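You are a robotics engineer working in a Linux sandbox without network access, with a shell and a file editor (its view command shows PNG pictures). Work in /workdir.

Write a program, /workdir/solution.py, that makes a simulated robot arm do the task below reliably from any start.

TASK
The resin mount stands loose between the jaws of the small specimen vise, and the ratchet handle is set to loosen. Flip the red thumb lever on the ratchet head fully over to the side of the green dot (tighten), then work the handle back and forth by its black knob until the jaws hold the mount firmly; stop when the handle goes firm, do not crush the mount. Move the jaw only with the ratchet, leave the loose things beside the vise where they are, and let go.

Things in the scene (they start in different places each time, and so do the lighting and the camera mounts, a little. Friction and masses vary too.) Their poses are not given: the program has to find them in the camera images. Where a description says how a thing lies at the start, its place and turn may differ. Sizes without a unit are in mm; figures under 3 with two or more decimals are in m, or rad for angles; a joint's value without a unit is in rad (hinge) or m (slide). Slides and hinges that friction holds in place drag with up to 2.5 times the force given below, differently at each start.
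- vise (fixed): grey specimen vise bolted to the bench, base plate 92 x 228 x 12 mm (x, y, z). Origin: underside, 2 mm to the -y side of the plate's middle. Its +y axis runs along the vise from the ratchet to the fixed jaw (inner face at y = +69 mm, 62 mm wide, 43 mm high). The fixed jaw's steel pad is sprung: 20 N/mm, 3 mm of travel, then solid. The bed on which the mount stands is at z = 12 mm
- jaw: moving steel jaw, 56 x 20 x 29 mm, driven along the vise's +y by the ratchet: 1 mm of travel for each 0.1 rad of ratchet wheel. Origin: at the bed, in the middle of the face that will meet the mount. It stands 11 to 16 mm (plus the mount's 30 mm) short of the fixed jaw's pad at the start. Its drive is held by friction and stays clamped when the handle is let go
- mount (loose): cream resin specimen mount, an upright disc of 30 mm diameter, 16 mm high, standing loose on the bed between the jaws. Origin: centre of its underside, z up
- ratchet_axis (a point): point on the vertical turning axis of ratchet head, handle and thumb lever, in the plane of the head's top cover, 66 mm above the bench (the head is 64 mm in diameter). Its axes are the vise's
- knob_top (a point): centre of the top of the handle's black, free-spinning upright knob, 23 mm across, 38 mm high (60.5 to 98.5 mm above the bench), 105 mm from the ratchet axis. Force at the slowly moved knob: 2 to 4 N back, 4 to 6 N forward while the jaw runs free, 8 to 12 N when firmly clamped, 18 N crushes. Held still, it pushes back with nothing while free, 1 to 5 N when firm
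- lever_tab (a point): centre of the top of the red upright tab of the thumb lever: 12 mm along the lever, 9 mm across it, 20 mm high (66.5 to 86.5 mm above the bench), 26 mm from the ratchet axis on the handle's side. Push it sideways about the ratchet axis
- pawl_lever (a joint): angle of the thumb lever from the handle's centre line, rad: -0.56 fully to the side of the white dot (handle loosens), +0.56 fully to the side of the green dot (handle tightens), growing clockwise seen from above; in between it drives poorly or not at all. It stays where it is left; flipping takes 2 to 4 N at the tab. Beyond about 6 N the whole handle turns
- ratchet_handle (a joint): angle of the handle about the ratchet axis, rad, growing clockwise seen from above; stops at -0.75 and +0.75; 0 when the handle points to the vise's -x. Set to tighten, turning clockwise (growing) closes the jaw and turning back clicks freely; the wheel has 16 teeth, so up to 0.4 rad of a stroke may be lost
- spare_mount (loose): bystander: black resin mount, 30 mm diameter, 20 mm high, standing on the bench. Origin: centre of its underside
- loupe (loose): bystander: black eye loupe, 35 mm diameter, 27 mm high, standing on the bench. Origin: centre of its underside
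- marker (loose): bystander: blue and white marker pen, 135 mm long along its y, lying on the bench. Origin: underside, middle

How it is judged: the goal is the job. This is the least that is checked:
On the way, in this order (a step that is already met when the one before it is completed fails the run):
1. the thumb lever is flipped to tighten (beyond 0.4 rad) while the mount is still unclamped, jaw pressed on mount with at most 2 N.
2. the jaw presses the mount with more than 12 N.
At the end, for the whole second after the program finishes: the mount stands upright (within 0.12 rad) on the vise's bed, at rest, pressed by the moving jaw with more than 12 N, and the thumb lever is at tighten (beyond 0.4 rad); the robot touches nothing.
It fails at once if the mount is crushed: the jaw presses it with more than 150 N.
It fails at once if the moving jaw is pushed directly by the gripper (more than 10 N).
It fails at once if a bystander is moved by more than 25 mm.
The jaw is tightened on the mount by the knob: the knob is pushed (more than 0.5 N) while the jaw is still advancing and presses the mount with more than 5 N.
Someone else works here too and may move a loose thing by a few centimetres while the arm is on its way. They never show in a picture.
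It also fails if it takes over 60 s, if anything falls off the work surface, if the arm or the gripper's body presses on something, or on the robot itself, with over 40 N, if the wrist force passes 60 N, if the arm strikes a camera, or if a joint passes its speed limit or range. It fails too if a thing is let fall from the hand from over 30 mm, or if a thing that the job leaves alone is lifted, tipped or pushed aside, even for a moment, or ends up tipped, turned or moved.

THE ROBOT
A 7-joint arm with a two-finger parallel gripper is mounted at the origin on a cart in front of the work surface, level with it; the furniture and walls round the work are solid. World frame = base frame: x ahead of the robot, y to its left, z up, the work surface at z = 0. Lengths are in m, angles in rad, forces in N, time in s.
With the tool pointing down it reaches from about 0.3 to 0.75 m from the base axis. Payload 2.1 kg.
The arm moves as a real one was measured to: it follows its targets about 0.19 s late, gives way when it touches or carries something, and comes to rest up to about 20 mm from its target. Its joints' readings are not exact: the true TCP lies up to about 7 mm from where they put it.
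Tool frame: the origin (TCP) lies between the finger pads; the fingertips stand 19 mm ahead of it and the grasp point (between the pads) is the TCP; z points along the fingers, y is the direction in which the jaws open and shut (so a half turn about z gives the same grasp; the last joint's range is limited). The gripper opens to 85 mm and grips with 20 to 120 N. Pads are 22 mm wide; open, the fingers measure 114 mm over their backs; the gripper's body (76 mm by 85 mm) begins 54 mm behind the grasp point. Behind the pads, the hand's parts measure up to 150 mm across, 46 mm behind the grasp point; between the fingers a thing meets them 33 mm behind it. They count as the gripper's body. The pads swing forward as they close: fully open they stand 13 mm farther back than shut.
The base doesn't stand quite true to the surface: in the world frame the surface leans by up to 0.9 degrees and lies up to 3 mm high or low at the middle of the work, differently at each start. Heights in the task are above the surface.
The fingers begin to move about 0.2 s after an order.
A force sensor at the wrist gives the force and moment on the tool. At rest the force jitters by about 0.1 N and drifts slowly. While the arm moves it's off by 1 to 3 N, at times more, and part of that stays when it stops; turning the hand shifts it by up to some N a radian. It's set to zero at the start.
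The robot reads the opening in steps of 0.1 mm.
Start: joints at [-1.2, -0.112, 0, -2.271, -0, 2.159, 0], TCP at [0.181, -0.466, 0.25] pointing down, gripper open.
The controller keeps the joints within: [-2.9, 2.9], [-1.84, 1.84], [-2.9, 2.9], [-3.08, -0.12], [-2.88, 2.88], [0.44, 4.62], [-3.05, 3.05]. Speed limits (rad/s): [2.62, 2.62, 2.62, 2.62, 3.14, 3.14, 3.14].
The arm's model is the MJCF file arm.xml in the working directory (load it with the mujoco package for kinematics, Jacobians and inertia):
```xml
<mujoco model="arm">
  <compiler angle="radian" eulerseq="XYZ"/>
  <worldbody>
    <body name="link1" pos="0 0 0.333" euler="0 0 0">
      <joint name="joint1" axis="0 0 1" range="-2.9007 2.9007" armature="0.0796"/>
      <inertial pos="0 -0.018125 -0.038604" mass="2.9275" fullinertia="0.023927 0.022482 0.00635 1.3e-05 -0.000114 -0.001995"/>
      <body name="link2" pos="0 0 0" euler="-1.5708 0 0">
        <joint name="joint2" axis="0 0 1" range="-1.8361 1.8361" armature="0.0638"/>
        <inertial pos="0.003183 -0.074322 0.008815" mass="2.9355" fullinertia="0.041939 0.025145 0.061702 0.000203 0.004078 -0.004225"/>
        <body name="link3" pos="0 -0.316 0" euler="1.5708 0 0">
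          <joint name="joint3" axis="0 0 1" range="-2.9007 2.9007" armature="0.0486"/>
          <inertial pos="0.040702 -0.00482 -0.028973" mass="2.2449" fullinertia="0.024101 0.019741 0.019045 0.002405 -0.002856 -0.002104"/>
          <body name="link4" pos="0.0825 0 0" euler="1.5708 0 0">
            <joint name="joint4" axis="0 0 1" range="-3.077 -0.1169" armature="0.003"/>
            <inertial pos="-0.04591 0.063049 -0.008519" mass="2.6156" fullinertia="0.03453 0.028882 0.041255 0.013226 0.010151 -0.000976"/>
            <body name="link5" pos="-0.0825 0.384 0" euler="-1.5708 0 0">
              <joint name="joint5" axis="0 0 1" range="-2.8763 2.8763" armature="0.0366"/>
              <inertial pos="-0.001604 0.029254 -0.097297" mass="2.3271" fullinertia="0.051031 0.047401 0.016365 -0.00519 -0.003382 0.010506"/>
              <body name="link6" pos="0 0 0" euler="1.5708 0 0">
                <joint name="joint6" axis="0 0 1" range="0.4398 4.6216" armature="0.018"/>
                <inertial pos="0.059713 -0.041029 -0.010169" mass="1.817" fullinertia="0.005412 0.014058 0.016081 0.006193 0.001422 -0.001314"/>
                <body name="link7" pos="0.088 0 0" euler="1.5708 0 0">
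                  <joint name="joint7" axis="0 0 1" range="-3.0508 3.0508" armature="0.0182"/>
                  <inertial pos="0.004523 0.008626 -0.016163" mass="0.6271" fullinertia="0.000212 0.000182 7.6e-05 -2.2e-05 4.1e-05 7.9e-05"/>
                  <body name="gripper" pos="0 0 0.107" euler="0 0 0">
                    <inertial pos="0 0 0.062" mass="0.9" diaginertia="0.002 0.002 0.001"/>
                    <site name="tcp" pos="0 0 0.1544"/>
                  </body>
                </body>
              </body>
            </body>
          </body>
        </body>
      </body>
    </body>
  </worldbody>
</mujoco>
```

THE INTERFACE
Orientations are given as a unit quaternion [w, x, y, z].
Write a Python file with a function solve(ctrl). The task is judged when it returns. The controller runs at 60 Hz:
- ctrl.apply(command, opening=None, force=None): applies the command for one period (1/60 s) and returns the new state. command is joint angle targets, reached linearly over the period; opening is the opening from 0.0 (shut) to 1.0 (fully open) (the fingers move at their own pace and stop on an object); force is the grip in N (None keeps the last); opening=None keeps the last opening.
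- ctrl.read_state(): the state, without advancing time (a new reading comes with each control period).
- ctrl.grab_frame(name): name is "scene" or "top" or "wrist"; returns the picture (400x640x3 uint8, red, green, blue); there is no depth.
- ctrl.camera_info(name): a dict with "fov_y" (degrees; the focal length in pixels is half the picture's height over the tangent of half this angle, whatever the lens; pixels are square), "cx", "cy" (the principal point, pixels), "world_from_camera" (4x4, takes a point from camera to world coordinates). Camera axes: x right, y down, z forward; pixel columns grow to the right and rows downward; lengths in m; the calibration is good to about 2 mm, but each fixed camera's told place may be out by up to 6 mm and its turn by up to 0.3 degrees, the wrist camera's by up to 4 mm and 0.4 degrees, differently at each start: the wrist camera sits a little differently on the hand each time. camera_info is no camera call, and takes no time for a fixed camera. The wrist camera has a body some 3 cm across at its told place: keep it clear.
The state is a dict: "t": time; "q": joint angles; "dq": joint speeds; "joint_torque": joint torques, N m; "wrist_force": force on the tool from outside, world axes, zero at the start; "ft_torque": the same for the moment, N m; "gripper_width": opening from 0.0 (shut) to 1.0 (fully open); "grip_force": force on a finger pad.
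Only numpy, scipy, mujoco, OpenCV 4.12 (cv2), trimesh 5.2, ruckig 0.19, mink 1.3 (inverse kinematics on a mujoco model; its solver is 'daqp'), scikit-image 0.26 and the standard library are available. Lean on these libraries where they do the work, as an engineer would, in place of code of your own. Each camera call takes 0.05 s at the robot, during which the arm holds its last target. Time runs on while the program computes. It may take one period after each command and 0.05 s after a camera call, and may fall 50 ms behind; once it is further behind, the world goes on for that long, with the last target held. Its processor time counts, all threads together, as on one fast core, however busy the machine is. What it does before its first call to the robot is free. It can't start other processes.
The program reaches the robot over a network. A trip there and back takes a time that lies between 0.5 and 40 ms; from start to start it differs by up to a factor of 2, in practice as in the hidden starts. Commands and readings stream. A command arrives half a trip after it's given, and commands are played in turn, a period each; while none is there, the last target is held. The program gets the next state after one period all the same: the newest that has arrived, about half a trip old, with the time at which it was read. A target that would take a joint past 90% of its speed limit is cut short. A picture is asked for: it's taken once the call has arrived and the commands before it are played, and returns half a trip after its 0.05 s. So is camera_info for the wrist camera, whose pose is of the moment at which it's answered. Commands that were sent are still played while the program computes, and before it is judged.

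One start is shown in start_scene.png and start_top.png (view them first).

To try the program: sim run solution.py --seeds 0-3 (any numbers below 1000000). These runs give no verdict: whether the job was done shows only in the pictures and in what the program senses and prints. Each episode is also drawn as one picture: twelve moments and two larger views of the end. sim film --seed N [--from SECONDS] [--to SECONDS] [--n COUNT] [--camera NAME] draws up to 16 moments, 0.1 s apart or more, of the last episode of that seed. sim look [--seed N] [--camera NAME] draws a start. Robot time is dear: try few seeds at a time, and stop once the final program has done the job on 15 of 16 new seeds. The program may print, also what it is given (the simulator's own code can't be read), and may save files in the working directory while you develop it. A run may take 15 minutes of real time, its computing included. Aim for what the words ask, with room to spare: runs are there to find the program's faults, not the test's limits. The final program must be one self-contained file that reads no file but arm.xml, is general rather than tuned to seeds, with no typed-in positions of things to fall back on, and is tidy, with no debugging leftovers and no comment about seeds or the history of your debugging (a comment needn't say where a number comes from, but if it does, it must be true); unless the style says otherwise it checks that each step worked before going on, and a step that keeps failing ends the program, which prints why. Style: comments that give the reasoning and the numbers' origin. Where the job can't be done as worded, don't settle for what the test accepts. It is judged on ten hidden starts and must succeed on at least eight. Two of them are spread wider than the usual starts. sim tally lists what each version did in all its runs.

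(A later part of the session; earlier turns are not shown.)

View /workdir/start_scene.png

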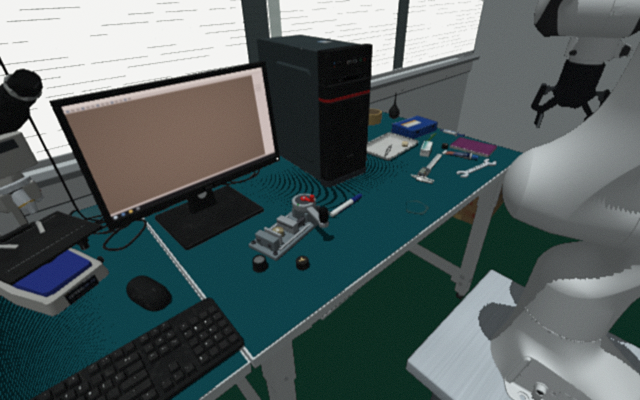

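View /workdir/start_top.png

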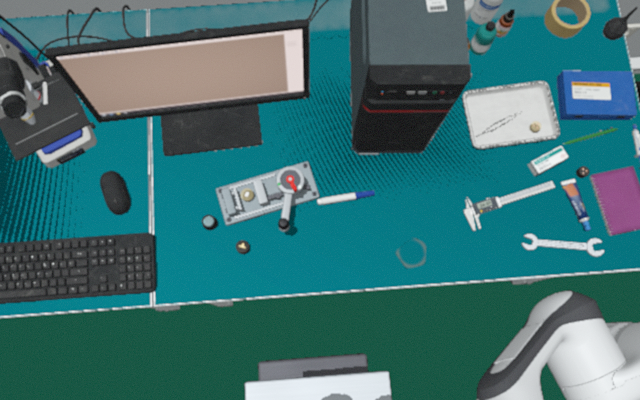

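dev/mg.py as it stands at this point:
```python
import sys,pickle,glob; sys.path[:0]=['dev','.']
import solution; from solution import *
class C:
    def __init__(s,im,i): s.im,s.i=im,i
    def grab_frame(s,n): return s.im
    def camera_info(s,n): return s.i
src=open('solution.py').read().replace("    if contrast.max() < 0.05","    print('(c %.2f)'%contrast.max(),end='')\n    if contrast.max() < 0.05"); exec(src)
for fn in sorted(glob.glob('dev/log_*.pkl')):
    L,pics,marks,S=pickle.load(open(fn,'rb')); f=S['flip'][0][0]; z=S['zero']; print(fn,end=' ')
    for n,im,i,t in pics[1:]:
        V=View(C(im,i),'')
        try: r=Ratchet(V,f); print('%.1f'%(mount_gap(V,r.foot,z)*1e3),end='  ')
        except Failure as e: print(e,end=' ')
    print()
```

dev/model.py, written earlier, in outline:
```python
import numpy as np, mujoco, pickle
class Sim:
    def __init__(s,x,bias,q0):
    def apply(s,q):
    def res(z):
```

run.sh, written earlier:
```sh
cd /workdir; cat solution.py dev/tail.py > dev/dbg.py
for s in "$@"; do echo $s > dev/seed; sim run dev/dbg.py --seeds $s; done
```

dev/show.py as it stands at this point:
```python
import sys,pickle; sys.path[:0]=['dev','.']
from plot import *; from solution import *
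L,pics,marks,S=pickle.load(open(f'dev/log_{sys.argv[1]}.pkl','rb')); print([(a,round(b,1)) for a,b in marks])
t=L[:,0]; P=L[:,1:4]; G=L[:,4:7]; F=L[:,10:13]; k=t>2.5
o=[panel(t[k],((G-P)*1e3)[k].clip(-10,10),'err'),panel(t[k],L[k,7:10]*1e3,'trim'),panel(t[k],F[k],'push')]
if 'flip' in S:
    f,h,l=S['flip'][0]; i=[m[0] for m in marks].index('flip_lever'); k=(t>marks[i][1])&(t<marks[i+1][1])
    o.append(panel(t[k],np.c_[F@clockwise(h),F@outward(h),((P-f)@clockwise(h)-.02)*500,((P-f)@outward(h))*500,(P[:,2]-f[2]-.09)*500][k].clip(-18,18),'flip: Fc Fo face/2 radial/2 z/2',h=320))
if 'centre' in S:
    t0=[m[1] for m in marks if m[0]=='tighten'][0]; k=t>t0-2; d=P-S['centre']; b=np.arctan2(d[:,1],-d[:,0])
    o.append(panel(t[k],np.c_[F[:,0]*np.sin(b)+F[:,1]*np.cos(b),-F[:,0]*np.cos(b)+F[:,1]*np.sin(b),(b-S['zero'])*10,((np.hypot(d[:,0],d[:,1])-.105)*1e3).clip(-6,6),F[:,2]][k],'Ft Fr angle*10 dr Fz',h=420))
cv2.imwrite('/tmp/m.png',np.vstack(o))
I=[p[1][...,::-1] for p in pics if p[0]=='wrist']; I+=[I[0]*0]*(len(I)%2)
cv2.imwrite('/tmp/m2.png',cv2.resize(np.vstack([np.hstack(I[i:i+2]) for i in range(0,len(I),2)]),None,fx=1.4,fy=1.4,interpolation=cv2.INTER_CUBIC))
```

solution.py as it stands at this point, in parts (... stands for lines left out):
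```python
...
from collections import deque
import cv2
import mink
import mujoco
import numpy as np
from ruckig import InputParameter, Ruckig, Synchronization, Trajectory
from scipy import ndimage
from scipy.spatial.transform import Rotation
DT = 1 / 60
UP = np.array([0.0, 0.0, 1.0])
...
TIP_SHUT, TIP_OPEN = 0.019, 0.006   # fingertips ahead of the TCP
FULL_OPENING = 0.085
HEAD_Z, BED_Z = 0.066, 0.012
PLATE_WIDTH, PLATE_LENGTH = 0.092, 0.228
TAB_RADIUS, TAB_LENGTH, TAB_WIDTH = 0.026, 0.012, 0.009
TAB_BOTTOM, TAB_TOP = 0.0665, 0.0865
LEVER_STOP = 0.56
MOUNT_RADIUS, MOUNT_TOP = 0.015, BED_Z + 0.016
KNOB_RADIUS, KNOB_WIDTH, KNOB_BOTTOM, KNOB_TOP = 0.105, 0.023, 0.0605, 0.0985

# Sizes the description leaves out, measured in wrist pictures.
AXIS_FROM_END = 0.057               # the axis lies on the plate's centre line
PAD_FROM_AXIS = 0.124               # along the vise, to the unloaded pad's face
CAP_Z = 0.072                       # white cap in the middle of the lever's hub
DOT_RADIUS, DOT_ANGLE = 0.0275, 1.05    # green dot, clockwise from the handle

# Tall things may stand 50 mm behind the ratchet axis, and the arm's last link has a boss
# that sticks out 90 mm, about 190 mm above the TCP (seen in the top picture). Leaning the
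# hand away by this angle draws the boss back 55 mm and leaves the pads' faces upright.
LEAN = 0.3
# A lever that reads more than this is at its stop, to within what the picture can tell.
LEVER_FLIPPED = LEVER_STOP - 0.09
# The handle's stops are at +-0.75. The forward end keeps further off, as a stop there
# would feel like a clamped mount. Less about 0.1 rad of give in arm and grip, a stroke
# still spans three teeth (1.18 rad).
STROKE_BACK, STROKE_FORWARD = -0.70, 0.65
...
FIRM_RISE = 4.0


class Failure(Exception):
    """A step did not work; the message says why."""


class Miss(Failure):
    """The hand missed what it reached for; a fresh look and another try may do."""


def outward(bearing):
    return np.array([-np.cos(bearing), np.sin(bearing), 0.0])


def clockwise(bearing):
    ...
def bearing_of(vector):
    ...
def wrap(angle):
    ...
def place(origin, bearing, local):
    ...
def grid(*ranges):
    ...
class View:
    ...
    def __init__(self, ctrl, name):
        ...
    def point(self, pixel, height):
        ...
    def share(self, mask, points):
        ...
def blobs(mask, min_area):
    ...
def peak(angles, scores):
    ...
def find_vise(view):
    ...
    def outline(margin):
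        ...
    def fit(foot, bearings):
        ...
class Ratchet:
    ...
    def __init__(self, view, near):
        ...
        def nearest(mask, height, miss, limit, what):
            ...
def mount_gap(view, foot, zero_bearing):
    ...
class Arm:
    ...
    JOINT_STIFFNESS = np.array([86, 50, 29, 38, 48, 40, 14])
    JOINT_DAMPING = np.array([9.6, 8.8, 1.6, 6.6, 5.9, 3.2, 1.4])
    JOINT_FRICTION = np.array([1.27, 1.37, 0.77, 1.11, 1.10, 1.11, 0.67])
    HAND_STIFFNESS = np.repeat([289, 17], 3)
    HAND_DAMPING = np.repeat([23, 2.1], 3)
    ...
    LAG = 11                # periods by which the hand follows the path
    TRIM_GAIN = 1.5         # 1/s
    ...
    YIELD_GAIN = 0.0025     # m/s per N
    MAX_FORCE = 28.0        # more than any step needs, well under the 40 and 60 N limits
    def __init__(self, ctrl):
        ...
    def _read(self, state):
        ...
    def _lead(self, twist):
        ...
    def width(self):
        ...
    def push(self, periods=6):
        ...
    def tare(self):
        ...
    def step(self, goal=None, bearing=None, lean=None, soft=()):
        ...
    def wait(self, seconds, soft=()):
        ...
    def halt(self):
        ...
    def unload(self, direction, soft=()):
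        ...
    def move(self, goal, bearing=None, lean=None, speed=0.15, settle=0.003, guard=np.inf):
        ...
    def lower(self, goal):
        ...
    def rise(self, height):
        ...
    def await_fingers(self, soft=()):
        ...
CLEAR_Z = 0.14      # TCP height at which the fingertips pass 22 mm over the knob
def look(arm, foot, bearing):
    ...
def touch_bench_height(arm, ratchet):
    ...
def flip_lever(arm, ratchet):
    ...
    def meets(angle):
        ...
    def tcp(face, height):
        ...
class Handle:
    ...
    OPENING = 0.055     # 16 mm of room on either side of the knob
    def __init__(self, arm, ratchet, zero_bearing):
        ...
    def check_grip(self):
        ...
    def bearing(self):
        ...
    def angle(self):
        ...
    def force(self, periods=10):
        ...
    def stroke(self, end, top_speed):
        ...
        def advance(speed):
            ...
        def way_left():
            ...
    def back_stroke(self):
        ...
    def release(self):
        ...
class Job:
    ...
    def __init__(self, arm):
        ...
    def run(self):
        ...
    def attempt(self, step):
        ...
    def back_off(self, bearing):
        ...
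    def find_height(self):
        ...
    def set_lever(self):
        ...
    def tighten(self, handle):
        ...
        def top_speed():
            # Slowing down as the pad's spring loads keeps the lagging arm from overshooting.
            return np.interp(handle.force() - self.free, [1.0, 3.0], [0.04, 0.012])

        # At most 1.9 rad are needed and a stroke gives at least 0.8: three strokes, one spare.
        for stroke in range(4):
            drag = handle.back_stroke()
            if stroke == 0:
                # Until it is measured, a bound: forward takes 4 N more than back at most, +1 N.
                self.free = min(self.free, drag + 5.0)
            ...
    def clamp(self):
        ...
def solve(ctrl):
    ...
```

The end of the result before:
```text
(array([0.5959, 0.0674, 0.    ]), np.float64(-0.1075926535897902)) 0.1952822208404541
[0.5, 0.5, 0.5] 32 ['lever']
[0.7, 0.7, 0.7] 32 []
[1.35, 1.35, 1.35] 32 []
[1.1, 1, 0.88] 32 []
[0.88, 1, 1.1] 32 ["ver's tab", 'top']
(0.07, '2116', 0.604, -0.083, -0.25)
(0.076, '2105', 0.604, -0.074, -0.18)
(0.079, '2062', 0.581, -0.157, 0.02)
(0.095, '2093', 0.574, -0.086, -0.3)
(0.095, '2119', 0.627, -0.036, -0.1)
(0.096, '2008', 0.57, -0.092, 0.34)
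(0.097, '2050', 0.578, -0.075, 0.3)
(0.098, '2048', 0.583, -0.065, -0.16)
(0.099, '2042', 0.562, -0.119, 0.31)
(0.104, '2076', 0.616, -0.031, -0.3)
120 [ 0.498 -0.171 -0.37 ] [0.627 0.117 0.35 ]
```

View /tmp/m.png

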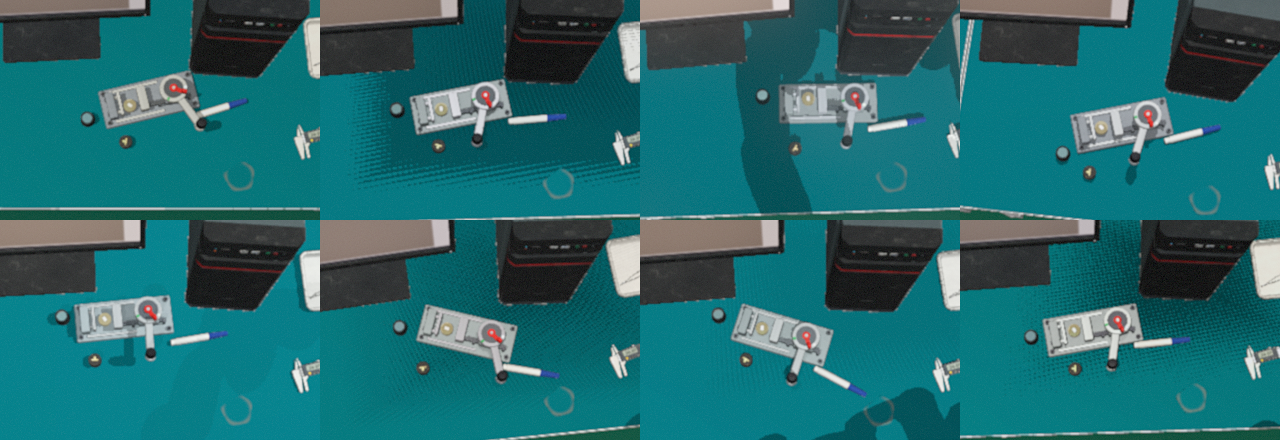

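```bash
cd /workdir; sed -i 's/((P-f)@clockwise(h)-.02)/((P-f)@clockwise(h)-.0425)/; s/f\[2\]-.09)/f[2]-.08)/' dev/show.py; bash dev/run.sh 1010; python dev/show.py 1010; python dev/mg.py | grep 1010
```

View /tmp/m.png

View /tmp/m2.png

```text
seed 1010: ran (38.54 s)
  peaks (forces smoothed over 0.04 s; joint_speed as a share of its limit): {'wrist_N': 10.4, 'joint_speed': 0.51}
  printed:
      look t=2.5 [ 0.6109 -0.0885  0.    ] handle -0.691 lever -0.500
      bench 0.0039
      look t=18.5 [ 0.6076 -0.0893  0.0039] handle -0.672 lever 0.565
      look t=37.1 [ 0.6079 -0.089   0.0039] handle -0.259 lever 0.545
    Clamped: the knob took 4.0 N more than the 6.3 N of the free jaw, the mount is against the pad, the lever is at 0.55 rad.
seed 1010 drawn, picture: /workdir/pics/film_30_1010.png
1 run
[('look', 0), ('touch_bench_height', 2.5), ('flip_lever', 7.1), ('look', 16.8), ('__init__', 18.5), ('tighten', 22.4), ('release', 32.0), ('look', 35.8)]
dev/log_1010.pkl (c 0.14)4.5  (c 0.14)4.5  (c 0.15)-1.7
```

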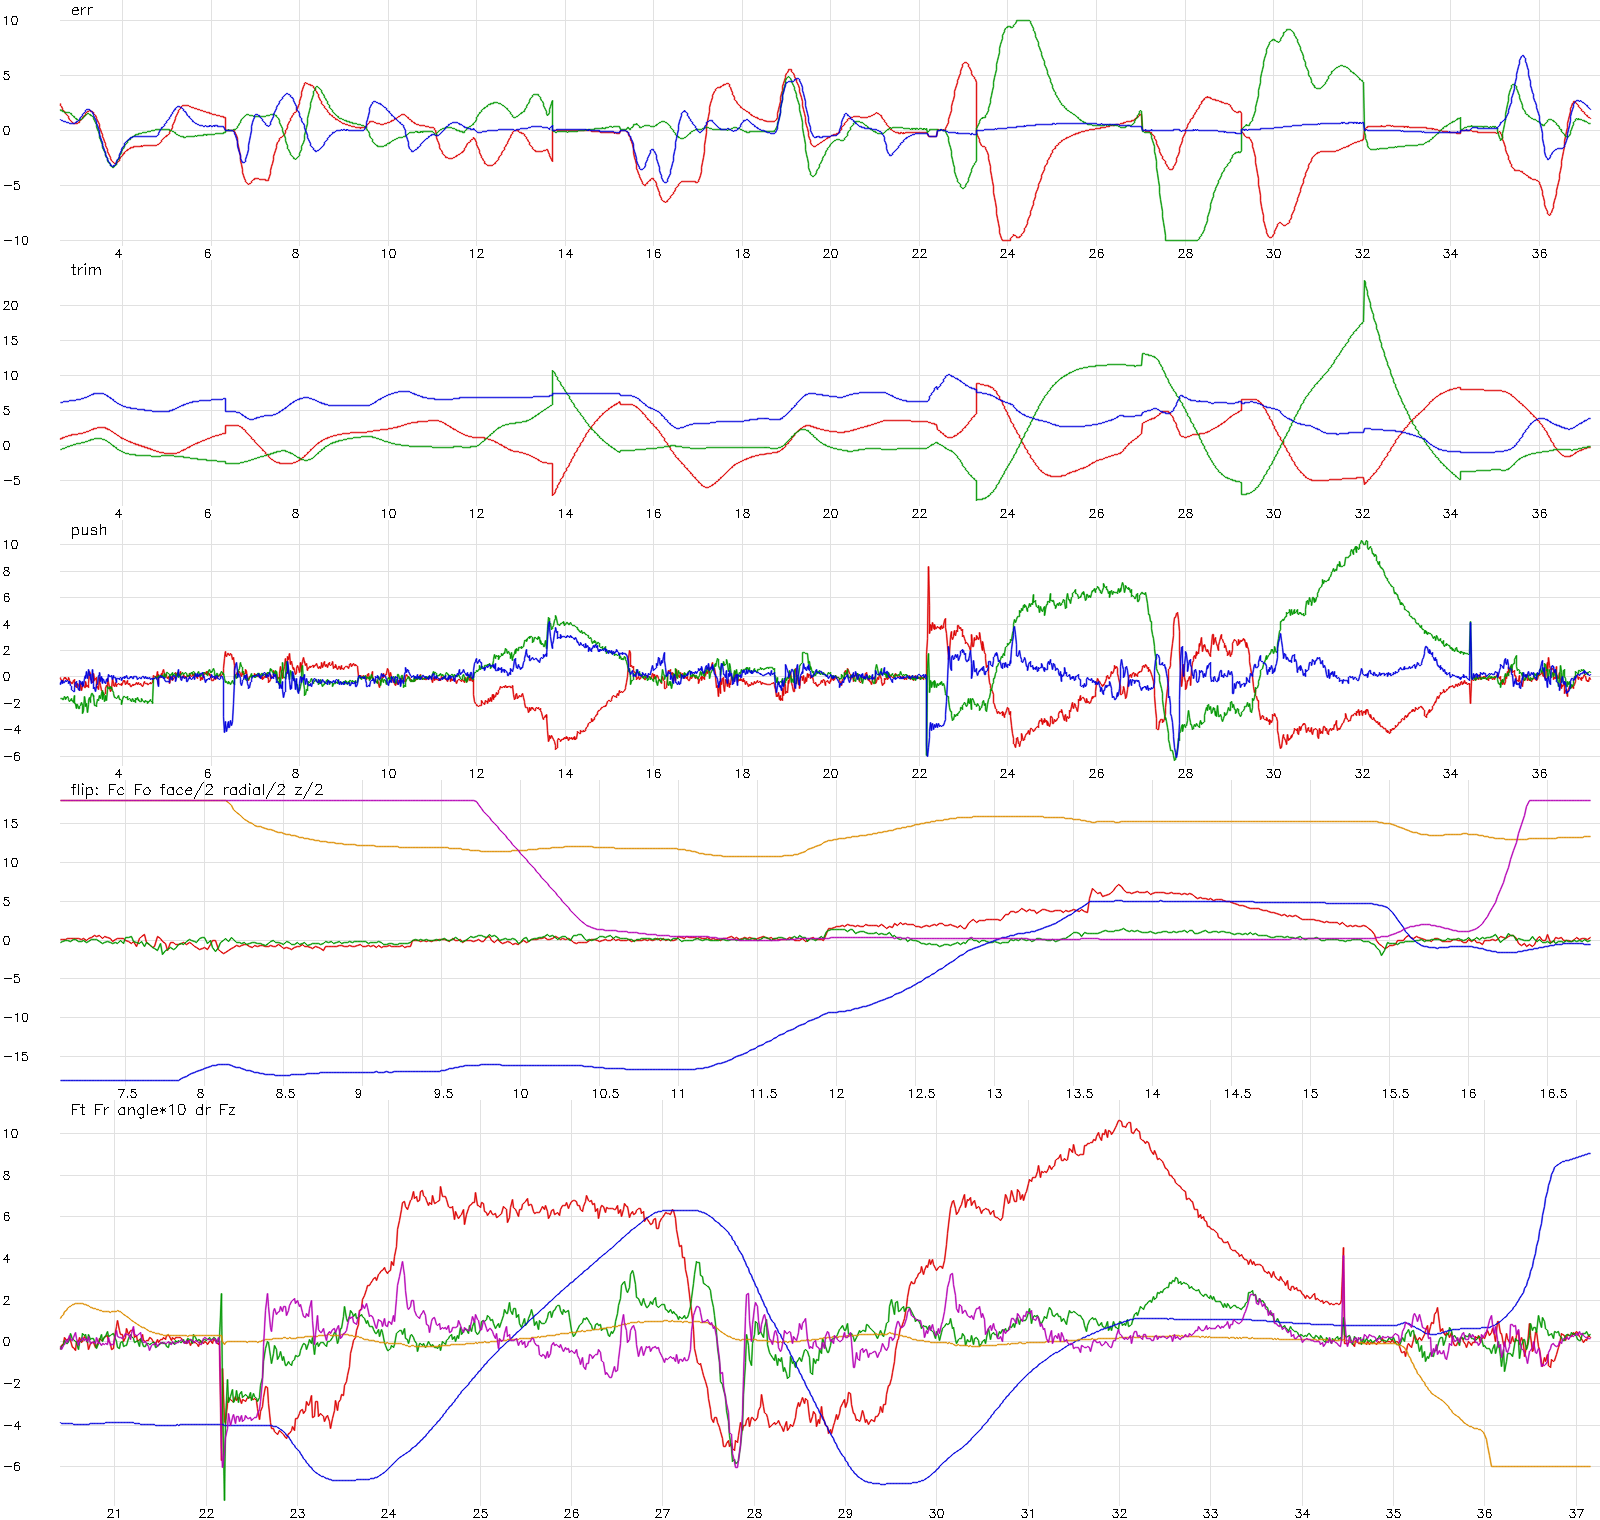

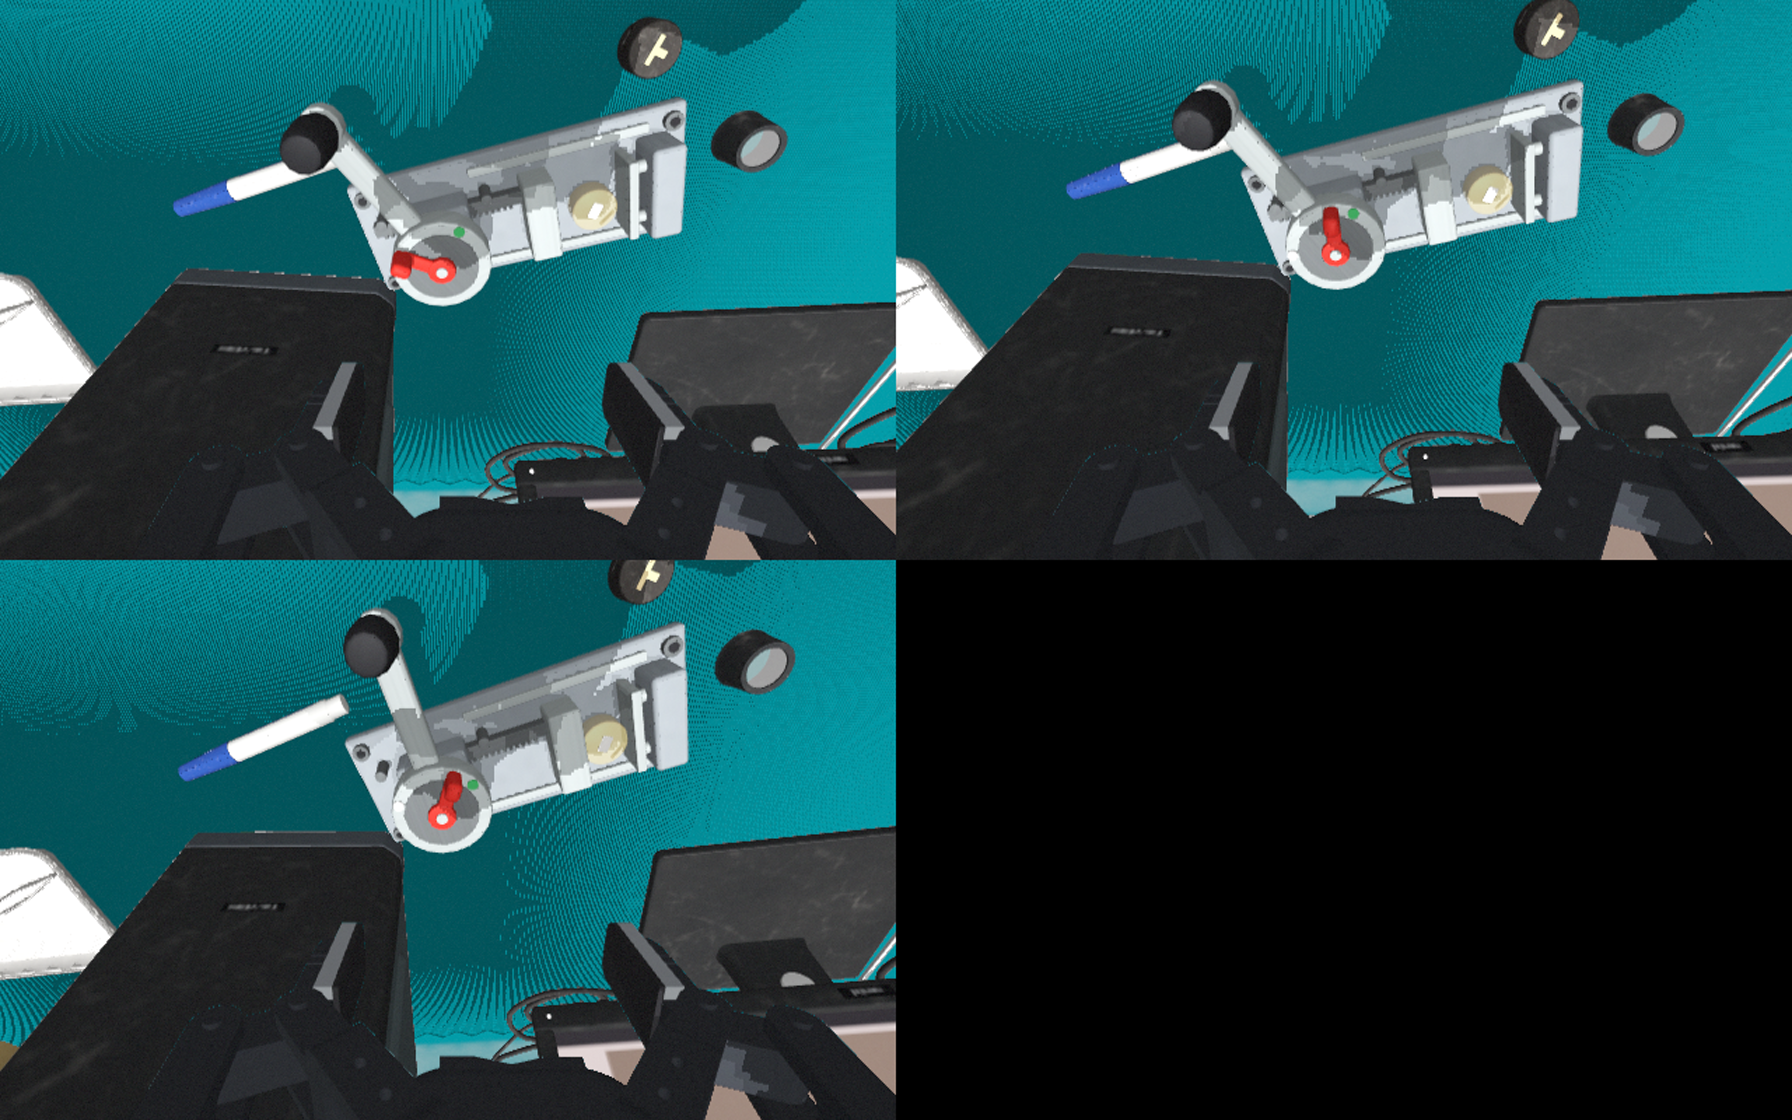

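```bash
cd /workdir; python - <<'E'
s=open('solution.py').read()
a=s.index("# Tall things may stand"); b=s.index("LEAN = 0.3")
s=s[:a]+'''# The PC tower can stand as near as about 60 mm behind the ratchet axis, and the arm's last
# link has a boss that sticks out about 90 mm, some 190 mm above the TCP. Leaning the hand
# toward the knob's side draws the boss back by 55 mm and leaves the pads' faces upright.
'''+s[b:]
s=s.replace("                # Until it is measured, a bound: forward takes 4 N more than back at most, +1 N.\n","                # A bound until it is measured: forward takes at most 4 N more than back\n                # (task description), and 1 N is to spare.\n")
s=s.replace("The hand missed what it reached for; a fresh","The step fell short, but a fresh").replace("a fresh look and another try may do.","a fresh look and another try may do it.")
open('solution.py','w').write(s)
E
awk 'length>101' solution.py; for s in 2116 2105 2062 2119; do sim run solution.py --seeds $s | grep -v -e drawn -e '^1 run' -e printed; done
```

```text
seed 2116: ran (38.9 s)
  peaks (forces smoothed over 0.04 s; joint_speed as a share of its limit): {'wrist_N': 11.23, 'joint_speed': 0.52}
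    Clamped: the knob took 4.0 N more than the 6.6 N of the free jaw, the mount is against the pad, the lever is at 0.54 rad.
seed 2105: ran (40.28 s)
  peaks (forces smoothed over 0.04 s; joint_speed as a share of its limit): {'wrist_N': 10.99, 'joint_speed': 0.59}
    Clamped: the knob took 3.9 N more than the 6.7 N of the free jaw, the mount is against the pad, the lever is at 0.55 rad.
seed 2062: ran (39.4 s, 0.05 s of it while the program computed)
  peaks (forces smoothed over 0.04 s; joint_speed as a share of its limit): {'wrist_N': 10.47, 'joint_speed': 0.52}
    Clamped: the knob took 4.1 N more than the 5.2 N of the free jaw, the mount is against the pad, the lever is at 0.55 rad.
seed 2119: ran (40.21 s, 0.05 s of it while the program computed)
  peaks (forces smoothed over 0.04 s; joint_speed as a share of its limit): {'wrist_N': 9.53, 'joint_speed': 0.41}
    Clamped: the knob took 4.2 N more than the 5.1 N of the free jaw, the mount is against the pad, the lever is at 0.56 rad.
```

```bash
cd /workdir; sim run solution.py --seeds 3000-3005 | grep -v -e drawn -e printed
```

```text
seed 3000: ran (39.08 s)
  peaks (forces smoothed over 0.04 s; joint_speed as a share of its limit): {'wrist_N': 10.64, 'joint_speed': 0.37}
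    Clamped: the knob took 4.1 N more than the 6.4 N of the free jaw, the mount is against the pad, the lever is at 0.55 rad.
seed 3001: ran (40.01 s)
  peaks (forces smoothed over 0.04 s; joint_speed as a share of its limit): {'wrist_N': 10.32, 'joint_speed': 0.62}
    Clamped: the knob took 4.1 N more than the 6.1 N of the free jaw, the mount is against the pad, the lever is at 0.55 rad.
seed 3002: ran (39.78 s)
  peaks (forces smoothed over 0.04 s; joint_speed as a share of its limit): {'wrist_N': 9.76, 'joint_speed': 0.5}
    Clamped: the knob took 4.1 N more than the 5.5 N of the free jaw, the mount is against the pad, the lever is at 0.55 rad.
seed 3003: ran (38.42 s)
  peaks (forces smoothed over 0.04 s; joint_speed as a share of its limit): {'wrist_N': 10.17, 'joint_speed': 0.52}
    Clamped: the knob took 4.2 N more than the 5.9 N of the free jaw, the mount is against the pad, the lever is at 0.58 rad.
seed 3004: ran (39.82 s)
  peaks (forces smoothed over 0.04 s; joint_speed as a share of its limit): {'wrist_N': 10.6, 'joint_speed': 0.34}
    Clamped: the knob took 4.2 N more than the 6.5 N of the free jaw, the mount is against the pad, the lever is at 0.55 rad.
seed 3005: ran (39.95 s)
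  peaks (forces smoothed over 0.04 s; joint_speed as a share of its limit): {'wrist_N': 10.42, 'joint_speed': 0.45}
    Clamped: the knob took 4.2 N more than the 6.4 N of the free jaw, the mount is against the pad, the lever is at 0.55 rad.
6 run
```

```bash
cd /workdir; cat > dev/spd.py <<'E'
import sys,itertools; sys.path[:0]=['dev','.']
from model import *; from solution import *
np.set_printoptions(precision=2,suppress=True)
lim=np.array([2.62]*4+[3.14]*3)
L,p,m,S=pickle.load(open('dev/log_1010.pkl','rb')); Q=np.array(S['q']); v=abs(Q[2:,8:]-Q[:-2,8:])/np.maximum(Q[2:,:1]-Q[:-2,:1],1/30)/lim; print('real',v.max(0),Q[v.argmax(0),0])
z=np.load('dev/fit2.npy'); x=X0*np.exp(z[:26])
class C:
    def __init__(s): s.s=Sim(x,z[26:],[-1.2,-.1086,0,-2.2708,0,2.159,0]); s.q=[s.s.d.qpos.copy()]*2; s.t=0
    def read_state(s): return dict(t=s.t,q=s.q[-2],wrist_force=np.zeros(3),gripper_width=1)
    def apply(s,q,**k): s.q.append(s.s.apply(q)); s.t+=DT; return s.read_state()
for X,Y,b in itertools.product([.46,.65],[-.22,.16],[-.55,.55]):
    c=C(); arm=Arm(c); f=np.array([X,Y,0]); arm.move(place(f,b+.25,[.025,.015,.2]),b+.25,LEAN,speed=.3,settle=.008); n=len(c.q)
    for h in (b-.6,b+.6):
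        arm.move(place(f,h,[.105,0,.14]),b+.25,0.); arm.move(place(f,h,[.025,0,.125]),h,LEAN); arm.move(place(f,max(h,b)+.25,[.025,.015,.2]),max(h,b)+.25,LEAN,speed=.3)
    q=np.array(c.q); v=abs(np.diff(q,axis=0))*60/lim; print(X,Y,b,v[:n].max(0),v[n:].max(),q.min(0)[3:],q.max(0)[3:])
E
python dev/spd.py
```

```text
real [0.33 0.18 0.01 0.18 0.29 0.15 0.51] [1.04 1.59 1.61 0.72 7.9  7.67 7.9 ]
0.46 -0.22 -0.55 [0.18 0.1  0.   0.16 0.14 0.1  0.29] 0.44329188654603396 [-2.65  0.    2.16 -2.05] [-2.27  0.46  2.87  0.  ]
0.46 -0.22 0.55 [0.36 0.14 0.   0.22 0.13 0.18 0.25] 0.6558229407287671 [-2.67 -0.54  2.16 -0.97] [-2.27  0.49  2.85  1.39]
0.46 0.16 -0.55 [0.37 0.26 0.   0.27 0.03 0.15 0.1 ] 0.6107574100493854 [-2.94 -0.44  2.16 -1.39] [-2.27  0.56  2.89  1.04]
0.46 0.16 0.55 [0.39 0.26 0.   0.26 0.1  0.05 0.33] 0.378996460455556 [-2.87 -0.45  2.14  0.  ] [-2.22  0.    2.92  2.09]
0.65 -0.22 -0.55 [0.24 0.2  0.   0.23 0.1  0.09 0.26] 0.4099189621429809 [-2.4   0.    2.16 -1.82] [-1.64  0.39  2.72  0.  ]
0.65 -0.22 0.55 [0.27 0.2  0.   0.21 0.08 0.1  0.17] 0.5412261389840363 [-2.37 -0.4   2.16 -0.63] [-1.73  0.27  2.7   1.4 ]
0.65 0.16 -0.55 [0.33 0.25 0.   0.26 0.04 0.1  0.11] 0.5063534656186626 [-2.67 -0.28  2.16 -1.31] [-1.96  0.42  2.74  0.82]
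0.65 0.16 0.55 [0.35 0.28 0.   0.35 0.08 0.07 0.28] 0.4175782651380801 [-2.64 -0.39  1.97  0.  ] [-1.51  0.    2.76  1.91]
```

```bash
cd /workdir; sim run solution.py --seeds 3006-3011 | grep -v -e drawn -e printed; sim tally | tail -3; python -c "
import cv2,numpy as np,glob
I=[cv2.resize(cv2.imread(glob.glob(f'pics/film_*_{s}.png')[0])[675:1005,30:600],None,fx=.85,fy=.85) for s in [2116,2105,2062,2119,*range(3000,3012)]]
cv2.imwrite('/tmp/m.png',np.vstack([np.hstack(I[i:i+4]) for i in range(0,16,4)]))"; grep -n -i -e seed -e pickle -e 'open(' solution.py
```

View /tmp/m.png

```text
seed 3006: ran (39.08 s)
  peaks (forces smoothed over 0.04 s; joint_speed as a share of its limit): {'wrist_N': 10.89, 'joint_speed': 0.48}
    Clamped: the knob took 4.2 N more than the 6.5 N of the free jaw, the mount is against the pad, the lever is at 0.55 rad.
seed 3007: ran (37.9 s)
  peaks (forces smoothed over 0.04 s; joint_speed as a share of its limit): {'wrist_N': 9.29, 'joint_speed': 0.54}
    Clamped: the knob took 4.1 N more than the 5.0 N of the free jaw, the mount is against the pad, the lever is at 0.57 rad.
seed 3008: ran (39.37 s, 0.07 s of it while the program computed)
  peaks (forces smoothed over 0.04 s; joint_speed as a share of its limit): {'wrist_N': 11.63, 'joint_speed': 0.41}
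    Clamped: the knob took 4.1 N more than the 6.2 N of the free jaw, the mount is against the pad, the lever is at 0.55 rad.
seed 3009: ran (41.45 s)
  peaks (forces smoothed over 0.04 s; joint_speed as a share of its limit): {'wrist_N': 10.8, 'joint_speed': 0.34}
    Clamped: the knob took 4.0 N more than the 6.7 N of the free jaw, the mount is against the pad, the lever is at 0.55 rad.
seed 3010: ran (38.54 s)
  peaks (forces smoothed over 0.04 s; joint_speed as a share of its limit): {'wrist_N': 11.49, 'joint_speed': 0.42}
    Clamped: the knob took 4.0 N more than the 6.2 N of the free jaw, the mount is against the pad, the lever is at 0.56 rad.
seed 3011: ran (38.19 s, 0.06 s of it while the program computed)
  peaks (forces smoothed over 0.04 s; joint_speed as a share of its limit): {'wrist_N': 9.84, 'joint_speed': 0.55}
    Clamped: the knob took 4.1 N more than the 5.3 N of the free jaw, the mount is against the pad, the lever is at 0.55 rad.
6 run
version 9, dev/p2.py: 1 runs, on seeds 1010; peak wrist force 0 N, highest fall 0 mm, largest shift of a thing to be left alone 0 mm
version 10, dev/dbg.py: 1 runs, on seeds 1010; peak wrist force 10 N, highest fall 0 mm, largest shift of a thing to be left alone 0 mm
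version 11, solution.py as it stands: 16 runs, on seeds 2062,2105,2116,2119,3000-3011; peak wrist force 12 N, highest fall 0 mm, largest shift of a thing to be left alone 0 mm
```

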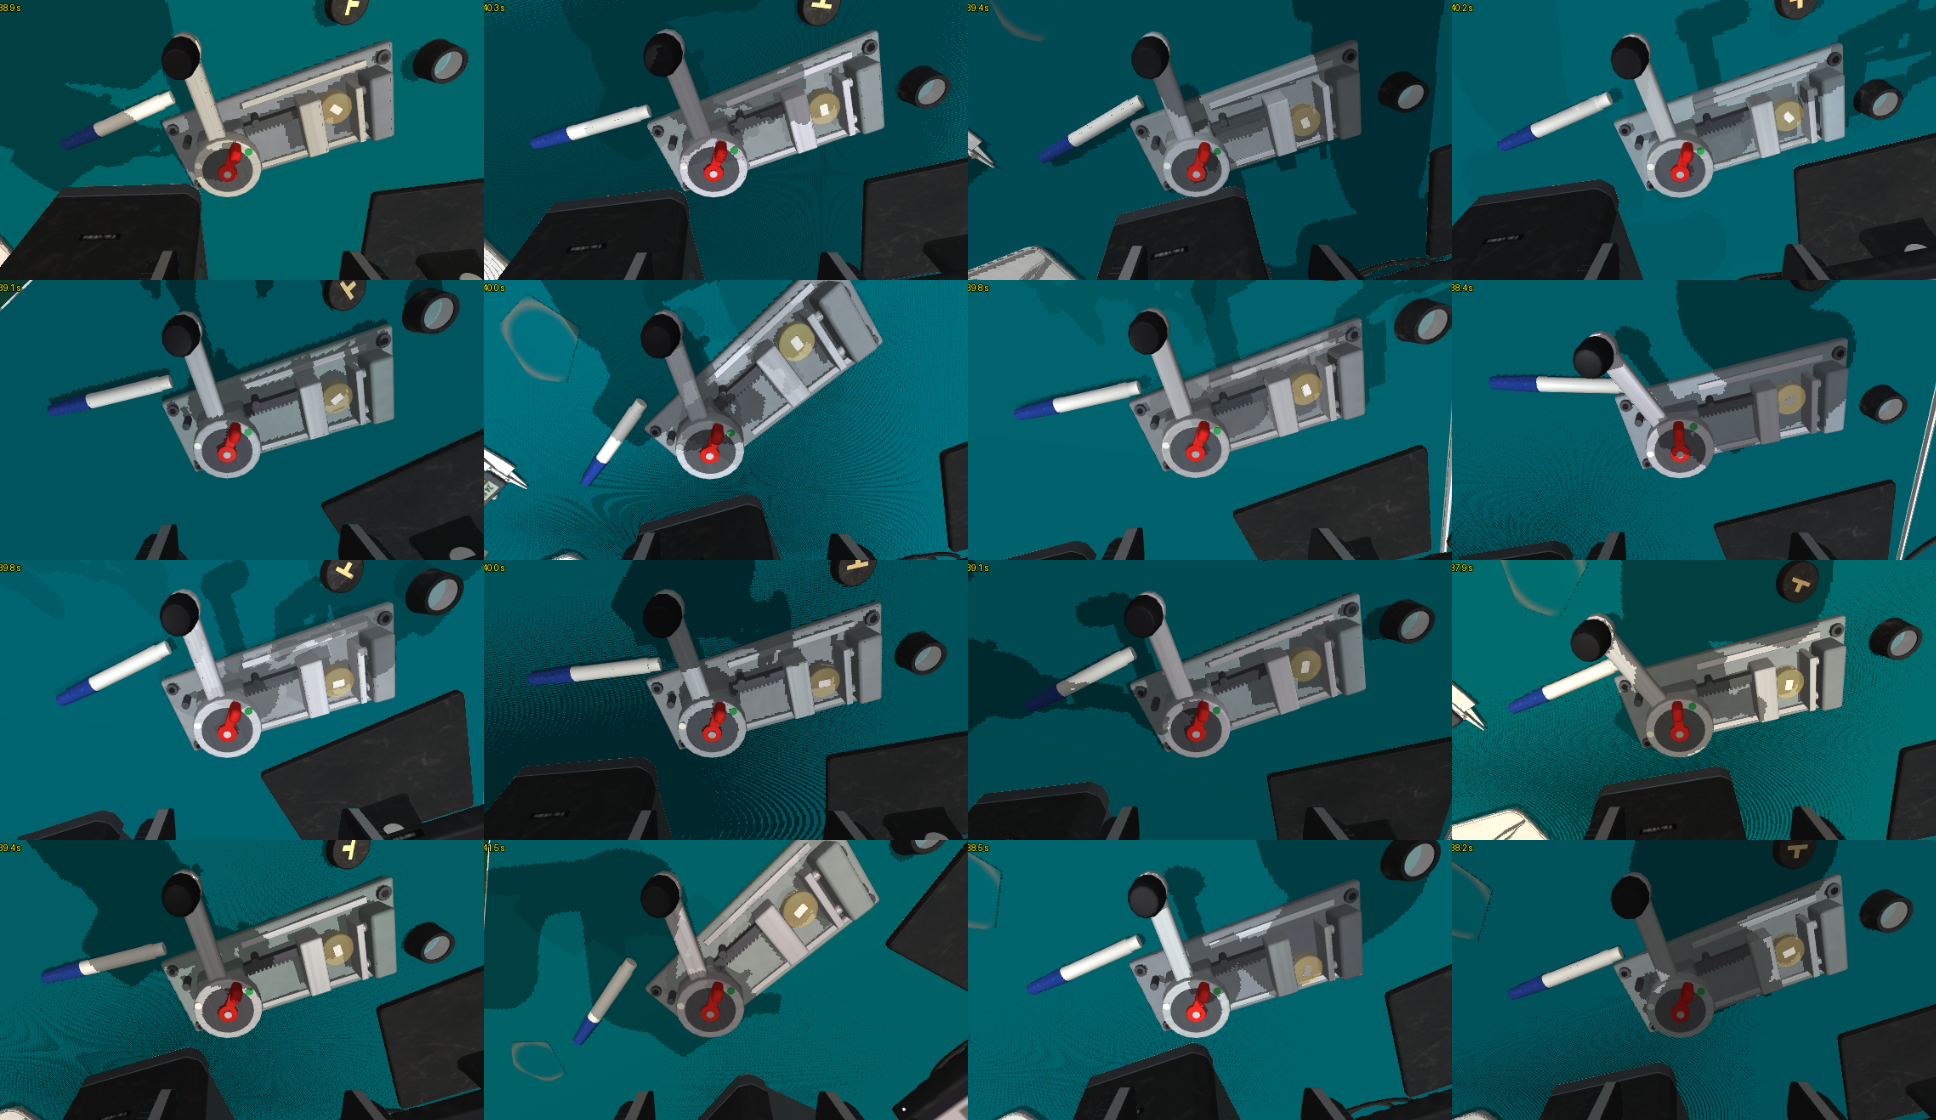

